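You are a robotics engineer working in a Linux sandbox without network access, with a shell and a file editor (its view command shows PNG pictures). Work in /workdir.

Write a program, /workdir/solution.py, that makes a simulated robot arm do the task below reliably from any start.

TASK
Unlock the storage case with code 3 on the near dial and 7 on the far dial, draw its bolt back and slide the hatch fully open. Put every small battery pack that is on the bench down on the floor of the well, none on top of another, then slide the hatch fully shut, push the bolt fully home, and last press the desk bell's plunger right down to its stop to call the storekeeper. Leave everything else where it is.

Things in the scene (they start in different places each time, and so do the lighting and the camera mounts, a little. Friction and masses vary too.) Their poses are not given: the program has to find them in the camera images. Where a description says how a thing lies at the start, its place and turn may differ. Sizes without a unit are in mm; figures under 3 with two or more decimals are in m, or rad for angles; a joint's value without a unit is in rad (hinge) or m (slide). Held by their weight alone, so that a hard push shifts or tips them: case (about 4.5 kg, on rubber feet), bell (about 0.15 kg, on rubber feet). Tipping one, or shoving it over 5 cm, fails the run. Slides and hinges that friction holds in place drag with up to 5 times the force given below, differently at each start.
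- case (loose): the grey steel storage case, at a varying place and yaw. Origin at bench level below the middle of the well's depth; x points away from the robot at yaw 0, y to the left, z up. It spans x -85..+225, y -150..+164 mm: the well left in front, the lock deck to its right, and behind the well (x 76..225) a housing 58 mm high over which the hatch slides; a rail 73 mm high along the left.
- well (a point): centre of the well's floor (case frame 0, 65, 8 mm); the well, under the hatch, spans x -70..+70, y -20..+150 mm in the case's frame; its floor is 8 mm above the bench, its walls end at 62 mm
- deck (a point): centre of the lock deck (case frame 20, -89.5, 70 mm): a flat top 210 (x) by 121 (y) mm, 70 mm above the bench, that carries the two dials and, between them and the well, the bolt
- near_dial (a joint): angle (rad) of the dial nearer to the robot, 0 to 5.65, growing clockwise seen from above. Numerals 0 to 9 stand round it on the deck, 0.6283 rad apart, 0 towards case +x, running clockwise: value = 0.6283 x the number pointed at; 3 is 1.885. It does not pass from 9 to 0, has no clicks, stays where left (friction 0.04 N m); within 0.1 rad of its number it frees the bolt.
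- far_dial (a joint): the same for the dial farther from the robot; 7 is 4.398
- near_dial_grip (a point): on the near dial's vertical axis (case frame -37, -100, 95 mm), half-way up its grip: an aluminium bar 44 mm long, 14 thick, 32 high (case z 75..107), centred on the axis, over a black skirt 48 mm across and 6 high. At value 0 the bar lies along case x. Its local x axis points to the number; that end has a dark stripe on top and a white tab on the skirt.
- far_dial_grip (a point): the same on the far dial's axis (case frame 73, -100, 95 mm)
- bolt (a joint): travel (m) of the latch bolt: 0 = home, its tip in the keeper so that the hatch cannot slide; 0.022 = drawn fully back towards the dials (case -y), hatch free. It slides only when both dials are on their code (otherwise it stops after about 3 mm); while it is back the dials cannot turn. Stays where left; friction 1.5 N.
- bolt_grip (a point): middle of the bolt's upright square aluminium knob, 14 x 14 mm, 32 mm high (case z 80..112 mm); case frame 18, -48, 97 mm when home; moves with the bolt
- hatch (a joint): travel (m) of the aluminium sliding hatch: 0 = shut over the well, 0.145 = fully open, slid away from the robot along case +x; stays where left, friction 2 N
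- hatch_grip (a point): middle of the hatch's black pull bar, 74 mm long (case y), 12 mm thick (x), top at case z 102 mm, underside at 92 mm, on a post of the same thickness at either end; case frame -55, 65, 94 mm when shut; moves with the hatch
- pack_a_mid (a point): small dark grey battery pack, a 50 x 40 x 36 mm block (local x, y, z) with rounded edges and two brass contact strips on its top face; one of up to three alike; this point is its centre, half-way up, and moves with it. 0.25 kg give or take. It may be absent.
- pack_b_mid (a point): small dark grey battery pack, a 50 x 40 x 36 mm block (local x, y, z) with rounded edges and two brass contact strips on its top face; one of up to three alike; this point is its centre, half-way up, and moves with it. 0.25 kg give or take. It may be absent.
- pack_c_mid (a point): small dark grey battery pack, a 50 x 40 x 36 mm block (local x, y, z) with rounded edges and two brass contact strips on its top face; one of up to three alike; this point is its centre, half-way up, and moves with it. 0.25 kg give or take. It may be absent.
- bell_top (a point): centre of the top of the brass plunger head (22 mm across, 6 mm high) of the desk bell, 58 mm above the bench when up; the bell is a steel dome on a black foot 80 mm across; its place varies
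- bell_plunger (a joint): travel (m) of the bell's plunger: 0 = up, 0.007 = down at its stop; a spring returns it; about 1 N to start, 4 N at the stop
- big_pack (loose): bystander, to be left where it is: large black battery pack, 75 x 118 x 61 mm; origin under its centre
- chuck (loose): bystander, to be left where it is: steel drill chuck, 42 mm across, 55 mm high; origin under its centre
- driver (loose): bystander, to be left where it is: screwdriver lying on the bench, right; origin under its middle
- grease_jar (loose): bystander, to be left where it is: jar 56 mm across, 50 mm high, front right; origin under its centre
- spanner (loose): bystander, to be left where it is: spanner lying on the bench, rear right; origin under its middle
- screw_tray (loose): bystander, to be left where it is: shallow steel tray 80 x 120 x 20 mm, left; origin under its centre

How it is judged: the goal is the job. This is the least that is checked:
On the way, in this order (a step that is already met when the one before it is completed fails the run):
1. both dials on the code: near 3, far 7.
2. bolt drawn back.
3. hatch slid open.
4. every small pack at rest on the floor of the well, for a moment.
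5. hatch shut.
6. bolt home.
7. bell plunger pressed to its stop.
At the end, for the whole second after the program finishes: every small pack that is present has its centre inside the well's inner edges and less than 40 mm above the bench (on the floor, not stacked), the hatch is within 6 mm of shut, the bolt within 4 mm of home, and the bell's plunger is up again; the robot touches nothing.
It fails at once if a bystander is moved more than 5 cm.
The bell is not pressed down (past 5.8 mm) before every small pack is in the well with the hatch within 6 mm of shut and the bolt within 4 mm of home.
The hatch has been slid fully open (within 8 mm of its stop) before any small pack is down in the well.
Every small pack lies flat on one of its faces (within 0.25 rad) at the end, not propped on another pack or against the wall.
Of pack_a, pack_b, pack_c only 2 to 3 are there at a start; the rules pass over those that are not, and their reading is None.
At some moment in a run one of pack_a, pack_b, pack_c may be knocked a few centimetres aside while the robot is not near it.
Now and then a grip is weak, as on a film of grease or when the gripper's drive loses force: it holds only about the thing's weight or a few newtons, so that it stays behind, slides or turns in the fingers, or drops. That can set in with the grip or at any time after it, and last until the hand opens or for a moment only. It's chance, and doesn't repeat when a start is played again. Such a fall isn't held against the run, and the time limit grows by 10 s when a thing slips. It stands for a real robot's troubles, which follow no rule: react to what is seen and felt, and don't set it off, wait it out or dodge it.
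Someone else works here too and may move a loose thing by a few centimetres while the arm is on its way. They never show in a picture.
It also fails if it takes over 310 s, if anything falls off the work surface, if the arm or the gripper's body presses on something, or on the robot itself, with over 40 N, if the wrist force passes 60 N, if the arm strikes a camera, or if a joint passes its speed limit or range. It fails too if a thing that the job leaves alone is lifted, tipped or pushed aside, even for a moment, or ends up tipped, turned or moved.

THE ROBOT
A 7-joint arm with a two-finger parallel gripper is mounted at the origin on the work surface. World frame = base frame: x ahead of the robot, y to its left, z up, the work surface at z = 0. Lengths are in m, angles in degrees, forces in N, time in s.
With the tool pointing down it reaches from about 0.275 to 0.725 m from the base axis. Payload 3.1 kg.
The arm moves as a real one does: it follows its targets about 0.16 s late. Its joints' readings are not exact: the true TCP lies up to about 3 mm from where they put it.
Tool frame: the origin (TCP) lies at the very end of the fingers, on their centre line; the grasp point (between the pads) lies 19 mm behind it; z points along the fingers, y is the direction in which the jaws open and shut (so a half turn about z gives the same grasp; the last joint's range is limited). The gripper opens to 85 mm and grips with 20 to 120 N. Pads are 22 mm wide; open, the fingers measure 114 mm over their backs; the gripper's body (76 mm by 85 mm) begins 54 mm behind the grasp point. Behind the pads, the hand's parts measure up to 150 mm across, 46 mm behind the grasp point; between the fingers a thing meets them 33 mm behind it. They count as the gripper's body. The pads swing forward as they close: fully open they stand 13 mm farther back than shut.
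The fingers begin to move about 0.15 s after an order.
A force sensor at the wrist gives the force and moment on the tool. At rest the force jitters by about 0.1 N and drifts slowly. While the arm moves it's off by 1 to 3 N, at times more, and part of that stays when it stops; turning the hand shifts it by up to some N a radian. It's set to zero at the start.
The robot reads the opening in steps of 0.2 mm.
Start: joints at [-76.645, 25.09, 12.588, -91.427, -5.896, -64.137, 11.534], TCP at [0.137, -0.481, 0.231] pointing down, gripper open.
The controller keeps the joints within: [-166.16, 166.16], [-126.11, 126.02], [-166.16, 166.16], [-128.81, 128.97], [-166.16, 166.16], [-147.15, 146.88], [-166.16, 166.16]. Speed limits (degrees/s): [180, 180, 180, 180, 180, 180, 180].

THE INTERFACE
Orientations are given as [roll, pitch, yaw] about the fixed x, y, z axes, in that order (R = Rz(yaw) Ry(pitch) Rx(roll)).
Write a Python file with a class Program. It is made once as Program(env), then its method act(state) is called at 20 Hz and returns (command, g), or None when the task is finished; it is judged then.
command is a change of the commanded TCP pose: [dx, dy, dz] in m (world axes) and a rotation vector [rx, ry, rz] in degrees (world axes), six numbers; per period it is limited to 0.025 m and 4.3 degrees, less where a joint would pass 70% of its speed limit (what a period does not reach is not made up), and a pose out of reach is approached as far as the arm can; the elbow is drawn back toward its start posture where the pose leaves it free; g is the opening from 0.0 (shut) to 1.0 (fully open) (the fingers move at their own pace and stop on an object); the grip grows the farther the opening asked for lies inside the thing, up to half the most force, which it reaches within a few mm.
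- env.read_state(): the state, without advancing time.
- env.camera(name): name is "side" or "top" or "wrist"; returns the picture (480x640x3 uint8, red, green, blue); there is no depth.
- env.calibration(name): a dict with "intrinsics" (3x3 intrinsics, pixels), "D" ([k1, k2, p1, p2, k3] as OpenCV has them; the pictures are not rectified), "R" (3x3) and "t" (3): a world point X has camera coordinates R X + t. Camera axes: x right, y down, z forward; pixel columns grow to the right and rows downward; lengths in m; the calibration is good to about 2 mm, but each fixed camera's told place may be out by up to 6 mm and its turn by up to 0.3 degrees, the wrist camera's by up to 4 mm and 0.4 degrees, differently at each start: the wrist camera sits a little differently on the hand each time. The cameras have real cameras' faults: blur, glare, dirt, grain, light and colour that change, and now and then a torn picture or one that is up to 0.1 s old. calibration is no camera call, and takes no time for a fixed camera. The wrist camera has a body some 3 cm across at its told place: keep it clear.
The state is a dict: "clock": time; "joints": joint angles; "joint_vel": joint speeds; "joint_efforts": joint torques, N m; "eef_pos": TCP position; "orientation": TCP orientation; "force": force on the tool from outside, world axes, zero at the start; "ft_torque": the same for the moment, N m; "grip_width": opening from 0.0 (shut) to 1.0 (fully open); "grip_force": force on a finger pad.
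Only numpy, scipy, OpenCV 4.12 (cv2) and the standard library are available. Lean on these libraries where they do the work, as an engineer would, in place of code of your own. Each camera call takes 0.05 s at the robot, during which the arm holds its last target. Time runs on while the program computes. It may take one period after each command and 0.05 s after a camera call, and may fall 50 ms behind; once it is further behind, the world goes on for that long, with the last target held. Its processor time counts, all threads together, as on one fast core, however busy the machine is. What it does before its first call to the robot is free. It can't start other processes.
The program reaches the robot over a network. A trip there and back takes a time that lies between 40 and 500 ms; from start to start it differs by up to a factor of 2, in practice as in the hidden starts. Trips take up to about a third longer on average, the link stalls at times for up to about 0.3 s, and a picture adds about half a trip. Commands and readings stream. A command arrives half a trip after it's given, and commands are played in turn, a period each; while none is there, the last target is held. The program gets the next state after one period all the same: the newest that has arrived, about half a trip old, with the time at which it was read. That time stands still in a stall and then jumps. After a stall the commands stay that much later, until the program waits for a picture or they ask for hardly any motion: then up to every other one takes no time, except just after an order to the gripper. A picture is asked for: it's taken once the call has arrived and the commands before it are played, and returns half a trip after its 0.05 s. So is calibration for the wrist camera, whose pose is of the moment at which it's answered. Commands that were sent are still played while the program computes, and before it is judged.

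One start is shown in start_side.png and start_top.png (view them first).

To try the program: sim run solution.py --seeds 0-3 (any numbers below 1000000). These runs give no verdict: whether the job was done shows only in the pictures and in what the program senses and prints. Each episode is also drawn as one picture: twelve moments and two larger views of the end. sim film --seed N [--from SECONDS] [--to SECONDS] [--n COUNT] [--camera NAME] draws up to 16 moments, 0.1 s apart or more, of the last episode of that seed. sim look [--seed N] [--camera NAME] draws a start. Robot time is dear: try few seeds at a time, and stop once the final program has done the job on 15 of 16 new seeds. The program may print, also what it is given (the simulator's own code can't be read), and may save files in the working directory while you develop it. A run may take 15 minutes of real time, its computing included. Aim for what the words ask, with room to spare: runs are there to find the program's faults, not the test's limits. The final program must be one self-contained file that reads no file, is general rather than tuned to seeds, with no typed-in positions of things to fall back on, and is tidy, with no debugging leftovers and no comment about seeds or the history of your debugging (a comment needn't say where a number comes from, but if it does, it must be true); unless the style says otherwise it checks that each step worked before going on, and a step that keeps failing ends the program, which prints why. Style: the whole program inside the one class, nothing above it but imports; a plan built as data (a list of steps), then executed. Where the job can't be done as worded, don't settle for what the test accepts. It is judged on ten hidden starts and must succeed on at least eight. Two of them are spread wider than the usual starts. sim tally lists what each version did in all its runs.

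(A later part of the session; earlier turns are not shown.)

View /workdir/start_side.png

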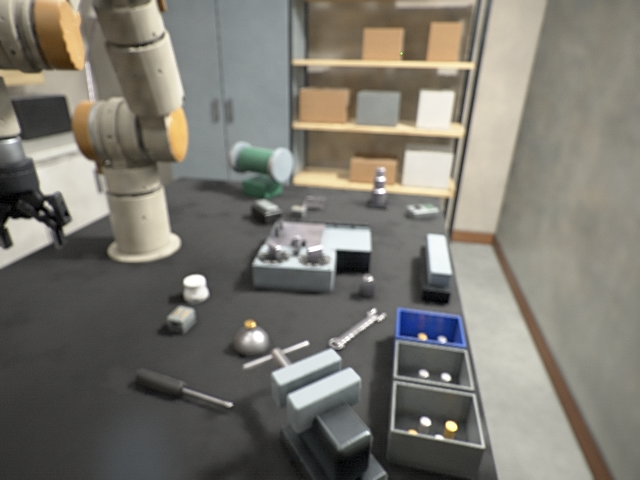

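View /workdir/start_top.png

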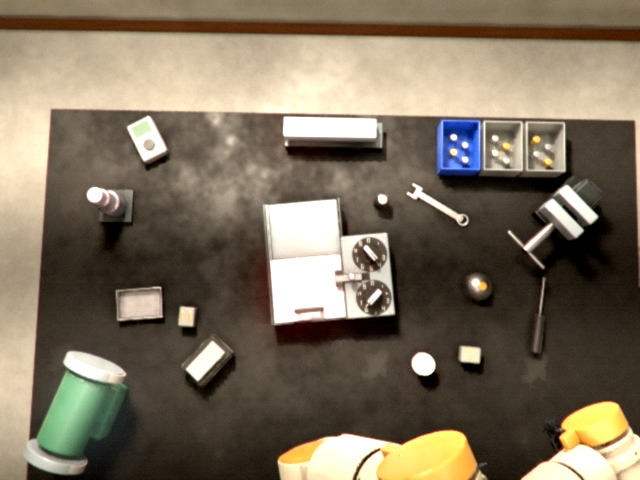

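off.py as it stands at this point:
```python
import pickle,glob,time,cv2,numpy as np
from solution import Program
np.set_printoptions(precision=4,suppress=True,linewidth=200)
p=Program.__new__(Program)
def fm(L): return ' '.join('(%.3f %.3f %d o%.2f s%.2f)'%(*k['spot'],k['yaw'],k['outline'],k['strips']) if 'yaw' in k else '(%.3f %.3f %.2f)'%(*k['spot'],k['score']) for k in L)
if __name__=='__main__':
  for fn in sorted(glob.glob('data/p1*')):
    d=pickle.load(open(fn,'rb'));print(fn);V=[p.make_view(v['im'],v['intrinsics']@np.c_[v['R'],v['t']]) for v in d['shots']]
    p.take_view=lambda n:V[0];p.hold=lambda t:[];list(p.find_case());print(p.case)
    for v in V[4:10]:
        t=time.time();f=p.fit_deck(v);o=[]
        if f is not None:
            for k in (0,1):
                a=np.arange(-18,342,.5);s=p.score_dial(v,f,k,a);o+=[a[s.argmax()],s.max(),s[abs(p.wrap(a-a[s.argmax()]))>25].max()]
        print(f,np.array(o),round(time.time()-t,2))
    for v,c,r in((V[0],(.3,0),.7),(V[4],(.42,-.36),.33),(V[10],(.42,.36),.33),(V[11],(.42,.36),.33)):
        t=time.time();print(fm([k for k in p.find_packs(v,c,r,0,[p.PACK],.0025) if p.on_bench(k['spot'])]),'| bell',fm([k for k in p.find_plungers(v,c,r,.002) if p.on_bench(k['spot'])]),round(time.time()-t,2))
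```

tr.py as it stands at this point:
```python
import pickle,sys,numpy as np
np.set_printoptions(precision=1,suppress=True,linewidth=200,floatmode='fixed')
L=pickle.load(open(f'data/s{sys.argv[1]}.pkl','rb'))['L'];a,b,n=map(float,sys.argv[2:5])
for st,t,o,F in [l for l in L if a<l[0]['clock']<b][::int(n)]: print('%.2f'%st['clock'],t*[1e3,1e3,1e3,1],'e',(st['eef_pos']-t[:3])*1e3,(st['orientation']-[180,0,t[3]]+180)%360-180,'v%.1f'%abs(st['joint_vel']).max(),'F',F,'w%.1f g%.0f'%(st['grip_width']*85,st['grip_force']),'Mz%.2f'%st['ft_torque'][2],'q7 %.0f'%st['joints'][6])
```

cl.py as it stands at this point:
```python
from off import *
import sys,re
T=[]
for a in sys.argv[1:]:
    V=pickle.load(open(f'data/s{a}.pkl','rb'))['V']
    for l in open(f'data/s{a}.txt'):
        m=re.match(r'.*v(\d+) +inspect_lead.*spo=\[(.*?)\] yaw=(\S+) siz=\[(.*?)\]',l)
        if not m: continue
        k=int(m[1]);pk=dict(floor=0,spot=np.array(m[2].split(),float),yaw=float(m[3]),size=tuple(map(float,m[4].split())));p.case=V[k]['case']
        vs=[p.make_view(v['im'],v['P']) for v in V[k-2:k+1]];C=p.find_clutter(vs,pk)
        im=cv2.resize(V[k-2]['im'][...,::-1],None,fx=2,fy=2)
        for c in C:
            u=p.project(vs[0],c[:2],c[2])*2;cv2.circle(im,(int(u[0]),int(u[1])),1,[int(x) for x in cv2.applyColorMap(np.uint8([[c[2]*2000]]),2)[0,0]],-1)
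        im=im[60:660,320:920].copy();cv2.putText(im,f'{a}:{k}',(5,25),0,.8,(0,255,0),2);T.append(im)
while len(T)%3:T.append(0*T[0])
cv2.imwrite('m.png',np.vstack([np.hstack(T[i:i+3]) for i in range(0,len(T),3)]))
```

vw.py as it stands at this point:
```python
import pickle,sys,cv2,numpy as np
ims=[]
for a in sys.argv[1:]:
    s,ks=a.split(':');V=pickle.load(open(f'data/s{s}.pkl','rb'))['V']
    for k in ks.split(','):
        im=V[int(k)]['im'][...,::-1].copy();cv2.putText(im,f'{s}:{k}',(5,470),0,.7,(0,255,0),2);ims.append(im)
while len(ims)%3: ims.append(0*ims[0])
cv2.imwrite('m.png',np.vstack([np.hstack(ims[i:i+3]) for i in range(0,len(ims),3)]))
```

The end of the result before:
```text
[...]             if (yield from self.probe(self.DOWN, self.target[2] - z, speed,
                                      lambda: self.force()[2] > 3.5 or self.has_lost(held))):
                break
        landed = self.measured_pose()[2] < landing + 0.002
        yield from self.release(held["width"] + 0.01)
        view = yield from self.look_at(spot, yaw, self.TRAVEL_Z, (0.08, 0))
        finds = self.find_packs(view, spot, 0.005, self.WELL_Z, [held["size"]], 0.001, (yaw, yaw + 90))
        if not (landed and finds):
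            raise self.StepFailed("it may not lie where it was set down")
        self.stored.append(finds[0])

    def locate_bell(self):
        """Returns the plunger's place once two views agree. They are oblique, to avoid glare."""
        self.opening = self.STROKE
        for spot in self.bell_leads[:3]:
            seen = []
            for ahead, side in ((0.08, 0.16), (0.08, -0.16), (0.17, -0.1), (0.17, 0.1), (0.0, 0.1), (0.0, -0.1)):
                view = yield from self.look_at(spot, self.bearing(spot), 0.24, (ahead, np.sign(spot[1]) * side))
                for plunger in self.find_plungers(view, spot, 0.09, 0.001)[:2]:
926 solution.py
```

```bash
cd /workdir; cat > off3.py <<'E'
from off import *
V=pickle.load(open('data/s3.pkl','rb'))['V'];T=[]
for k in range(6,15):
    v=p.make_view(V[k]['im'],V[k]['P']);p.case=V[k]['case'];f=p.fit_deck(v);a=np.arange(-18,342,.5);s=p.score_dial(v,f,0,a);r=s*(abs(p.wrap(a-a[s.argmax()]))>25)
    print(k,V[k]['pose'][3],f,a[s.argmax()],s.max(),a[r.argmax()],r.max())
    T.append(p.rectify(v,'grey',(*p.to_world(f,p.DIALS[0]),f[2]),.107,.05,.00025))
cv2.imwrite('m1.png',np.vstack([np.hstack(T[i:i+4]) for i in (0,4)]))
E
python3 off3.py; python3 tr.py 25 186.5 191 3; python3 tr.py 25 151 161 12;  python3 cl.py 24 25; mv m.png m0.png;  python3 vw.py 24:25,21,19,31,40,33
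```

View /workdir/m1.png

View /workdir/m.png

View /workdir/m0.png

```text
6 92.0016969288555 [ 0.5318 -0.057   1.2913  0.0007] 269.5 3.4464118 233.5 0.50841105
7 1.2932416563185427 [ 0.5319 -0.0581  1.3088  0.0008] 269.5 2.9202185 125.0 0.80506873
8 -88.68911270244355 [ 0.5315 -0.0583  1.3343  0.0011] 268.5 1.8498353 242.0 1.3090297
9 13.379544664695175 [ 0.5315 -0.0593  1.3171 -0.0003] 128.0 1.6032494 159.5 0.9715237
10 -46.667043602684686 [ 0.5316 -0.0579  1.3417  0.0001] 127.5 1.5665042 161.0 0.70221
11 13.274615556086502 [ 0.5306 -0.0581  1.2059 -0.0004] 127.5 1.6121956 159.5 0.9674225
12 -46.673264987834045 [ 0.5312 -0.0578  1.3217  0.0001] 127.5 1.2544812 160.0 0.70230347
13 13.336139349647368 [ 0.5315 -0.0576  1.2975 -0.0004] 127.5 1.6554823 160.0 1.0144837
14 -46.59078965012674 [ 0.5292 -0.0588  1.3133 -0.0015] 127.0 1.3764688 161.0 0.7568177
186.56 [600.3  43.6  84.0 -92.3] e [-0.1 -0.3  0.0] [ 0.0 -0.0 -0.0] v0.0 F [-0.2  0.2 -0.2] w14.2 g0 Mz-0.01 q7 112
186.71 [600.3  43.6  84.0 -92.3] e [-0.2 -0.3  0.1] [-0.0 -0.0 -0.0] v0.1 F [-1.6  0.4  3.3] w10.4 g59 Mz0.01 q7 112
186.85 [600.3  43.6  84.0 -92.3] e [-0.2 -0.3  0.1] [-0.0 -0.0 -0.0] v0.1 F [-1.8  0.5  3.7] w10.4 g59 Mz-0.00 q7 112
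187.01 [600.2  43.6  84.0 -92.3] e [-0.1 -0.3  0.1] [-0.0 -0.0 -0.0] v0.1 F [-1.9  0.2  3.9] w10.4 g59 Mz0.03 q7 112
187.16 [599.3  43.7  84.1 -92.3] e [ 0.8 -0.4  0.1] [-0.0 -0.1 -0.0] v0.1 F [-2.5  0.9  4.1] w10.4 g59 Mz0.00 q7 112
187.30 [597.8  43.7  84.1 -92.3] e [ 2.3 -0.4  0.0] [-0.0 -0.1  0.0] v0.6 F [-2.3 -0.6  5.9] w10.4 g59 Mz0.00 q7 112
187.45 [596.3  43.8  84.2 -92.3] e [ 3.8 -0.4 -0.2] [ 0.0 -0.1  0.0] v1.1 F [-1.8 -0.7 12.6] w10.4 g60 Mz-0.02 q7 112
187.60 [594.8  43.8  84.4 -92.3] e [ 5.3 -0.5 -0.6] [ 0.1 -0.0  0.0] v1.5 F [-1.3 -0.7 25.0] w10.4 g62 Mz-0.04 q7 112
187.76 [593.3  43.9  84.6 -92.3] e [ 6.8 -0.5 -0.9] [ 0.3 -0.0  0.1] v2.0 F [ 2.3 -2.1 27.2] w10.4 g62 Mz-0.06 q7 112
187.90 [591.8  43.9  84.9 -92.3] e [ 7.1 -0.5 -1.1] [ 0.3 -0.0  0.1] v2.3 F [ 1.9 -0.3 26.1] w10.4 g62 Mz-0.07 q7 112
188.05 [590.3  44.0  85.1 -92.3] e [ 7.1 -0.5 -1.3] [ 0.3 -0.1  0.2] v2.4 F [ 2.4  0.2 23.8] w10.4 g62 Mz-0.15 q7 112
188.20 [588.8  44.0  85.3 -92.3] e [ 6.9 -0.5 -1.5] [ 0.3 -0.1  0.2] v2.3 F [ 2.0  0.2 22.1] w10.4 g61 Mz-0.11 q7 112
188.36 [587.3  44.1  85.5 -92.3] e [ 6.6 -0.5 -1.6] [ 0.2 -0.1  0.2] v2.3 F [ 2.0  0.2 20.7] w10.4 g61 Mz-0.15 q7 112
188.51 [585.8  44.2  85.7 -92.3] e [ 6.4 -0.5 -1.8] [ 0.2 -0.1  0.2] v2.2 F [ 2.4 -0.0 19.1] w10.4 g61 Mz-0.13 q7 112
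188.66 [584.3  44.2  85.8 -92.3] e [ 6.2 -0.5 -1.9] [ 0.2 -0.1  0.2] v2.3 F [ 2.0 -0.2 17.9] w10.4 g61 Mz-0.12 q7 112
188.81 [582.8  44.3  86.0 -92.3] e [ 6.1 -0.5 -2.0] [ 0.2 -0.1  0.2] v2.2 F [ 2.4 -0.1 16.6] w10.4 g61 Mz-0.12 q7 112
188.96 [581.3  44.4  86.1 -92.3] e [ 5.9 -0.5 -2.2] [ 0.1 -0.1  0.2] v2.2 F [ 2.1 -0.2 15.5] w10.4 g61 Mz-0.10 q7 112
189.10 [580.4  44.4  86.3 -92.3] e [ 5.2 -0.5 -2.3] [ 0.1 -0.1  0.2] v2.2 F [ 2.0 -0.3 14.3] w10.4 g60 Mz-0.10 q7 112
189.25 [580.3  44.4  86.4 -92.3] e [ 3.7 -0.4 -2.4] [ 0.1 -0.1  0.2] v2.1 F [ 2.0 -0.3 13.3] w10.4 g60 Mz-0.10 q7 112
189.40 [580.3  44.4  86.5 -92.3] e [ 2.4 -0.3 -2.5] [ 0.1 -0.1  0.2] v1.2 F [ 1.7 -0.5 12.2] w10.4 g60 Mz-0.10 q7 112
189.56 [580.3  44.4  86.6 -92.3] e [ 1.9 -0.3 -2.6] [ 0.1 -0.1  0.2] v0.1 F [ 2.1 -0.6 11.4] w10.4 g60 Mz-0.11 q7 112
189.70 [579.8  44.4  86.7 -92.3] e [ 2.3 -0.3 -2.7] [ 0.1 -0.1  0.2] v0.0 F [ 1.9 -0.5 10.8] w10.4 g60 Mz-0.10 q7 112
189.86 [575.3  44.6  86.8 -92.3] e [ 6.8 -0.5 -2.7] [ 0.1 -0.1  0.2] v0.1 F [ 1.8 -0.5 10.3] w10.4 g60 Mz-0.11 q7 112
189.90 [568.0  44.8  86.9 -92.3] e [14.1 -0.8 -2.8] [ 0.1 -0.1  0.2] v0.1 F [ 2.1 -0.9  9.8] w10.4 g60 Mz-0.09 q7 112
189.90 [560.6  45.1  87.0 -92.3] e [21.5 -1.1 -2.9] [ 0.1 -0.1  0.2] v0.1 F [ 2.1 -0.9  9.8] w10.4 g60 Mz-0.09 q7 112
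190.31 [553.2  45.4  87.0 -92.3] e [25.6 -1.2 -3.0] [ 0.0 -0.1  0.2] v0.4 F [ 1.6 -0.7  8.8] w10.4 g60 Mz-0.10 q7 112
190.46 [545.8  45.7  87.1 -92.3] e [30.2 -1.4 -3.1] [ 0.1 -0.1  0.2] v8.7 F [ 2.6 -0.7  9.1] w10.4 g60 Mz-0.08 q7 112
190.61 [538.4  46.0  87.2 -92.3] e [30.1 -1.4 -3.1] [ 0.0 -0.1  0.2] v10.2 F [ 2.3 -1.0  6.9] w10.4 g60 Mz-0.07 q7 112
190.75 [531.0  46.3  87.3 -92.3] e [30.4 -1.3 -3.1] [-0.0 -0.1  0.2] v10.1 F [ 2.3 -1.0  5.1] w10.4 g59 Mz-0.08 q7 112
190.90 [523.6  46.5  87.3 -92.3] e [30.2 -1.3 -3.1] [-0.0 -0.1  0.2] v10.3 F [ 2.7 -1.6  3.6] w10.4 g59 Mz-0.08 q7 112
151.01 [537.2 231.7  94.9 -88.0] e [-0.1  0.1  1.1] [ 0.0 -0.0  0.0] v3.0 F [-0.3  0.2  3.4] w63.9 g0 Mz0.00 q7 121
151.62 [537.2 231.7  73.0 -88.0] e [0.0 0.1 4.8] [0.1 0.0 0.0] v5.7 F [-0.5 -0.3  2.6] w63.9 g0 Mz-0.01 q7 122
152.21 [537.2 231.7  72.3 -88.0] e [-0.9 -0.4 -1.4] [-0.2 -0.1 -0.0] v1.9 F [-0.0  0.3  0.0] w63.9 g0 Mz0.00 q7 123
152.82 [537.2 231.7  68.1 -88.0] e [0.0 0.0 2.5] [ 0.0  0.0 -0.0] v1.5 F [-0.1  0.3  0.1] w63.9 g0 Mz-0.01 q7 124
153.42 [537.2 231.7  63.9 -88.0] e [0.8 0.3 4.1] [ 0.2  0.1 -0.0] v1.2 F [0.2 0.3 0.1] w63.9 g0 Mz-0.00 q7 125
154.01 [537.2 231.7  59.7 -88.0] e [0.1 0.0 2.6] [ 0.0  0.0 -0.0] v0.9 F [-0.0  0.1  0.2] w63.9 g0 Mz-0.00 q7 125
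154.61 [537.2 231.7  55.6 -88.0] e [-0.0  0.0  2.5] [ 0.0  0.0 -0.0] v0.8 F [0.0 0.4 0.1] w63.9 g0 Mz0.00 q7 125
155.21 [537.2 231.7  51.4 -88.0] e [-0.0  0.0  2.5] [ 0.0  0.0 -0.0] v0.8 F [0.1 0.2 0.2] w63.9 g0 Mz0.00 q7 126
155.81 [537.2 231.7  47.2 -88.0] e [-0.0  0.0  2.5] [ 0.0  0.0 -0.0] v0.8 F [-0.0  0.2  0.5] w63.9 g0 Mz-0.00 q7 126
156.41 [537.2 231.7  43.0 -88.0] e [-0.0  0.0  2.5] [ 0.0  0.0 -0.0] v0.8 F [0.0 0.2 0.5] w63.9 g0 Mz-0.01 q7 126
157.01 [537.2 231.7  38.8 -88.0] e [-0.0  0.0  2.5] [ 0.0  0.0 -0.0] v0.8 F [-0.2  0.1 -0.0] w63.9 g0 Mz0.00 q7 126
157.61 [537.2 231.7  34.6 -88.0] e [-0.0  0.0  2.5] [ 0.0  0.0 -0.0] v0.8 F [0.1 0.2 0.4] w63.9 g0 Mz0.02 q7 127
158.21 [537.2 231.7  30.4 -88.0] e [-0.0  0.0  2.5] [ 0.0  0.0 -0.0] v0.7 F [ 0.2  0.3 -0.0] w63.9 g0 Mz-0.01 q7 127
158.82 [537.2 231.7  26.3 -88.0] e [-0.0  0.1  2.4] [0.0 0.0 0.0] v0.8 F [0.1 0.1 0.3] w63.9 g0 Mz-0.02 q7 127
159.38 [537.2 231.7  22.1 -88.0] e [-0.1  0.3  2.7] [-0.0  0.0  0.0] v0.7 F [0.0 0.4 0.1] w63.9 g0 Mz0.02 q7 127
160.02 [537.2 231.7  17.9 -88.0] e [0.0 0.6 3.5] [0.0 0.1 0.0] v0.7 F [-0.0  0.1  0.1] w63.9 g0 Mz0.00 q7 127
160.62 [537.2 231.7  13.7 -88.0] e [ 0.3 -0.5  3.6] [ 0.0  0.0 -0.1] v0.7 F [0.2 0.1 0.1] w63.9 g0 Mz-0.02 q7 127
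[ WARN:0@0.548] global loadsave.cpp:1063 imwrite_ Unsupported depth image for selected encoder is fallbacked to CV_8U.
```

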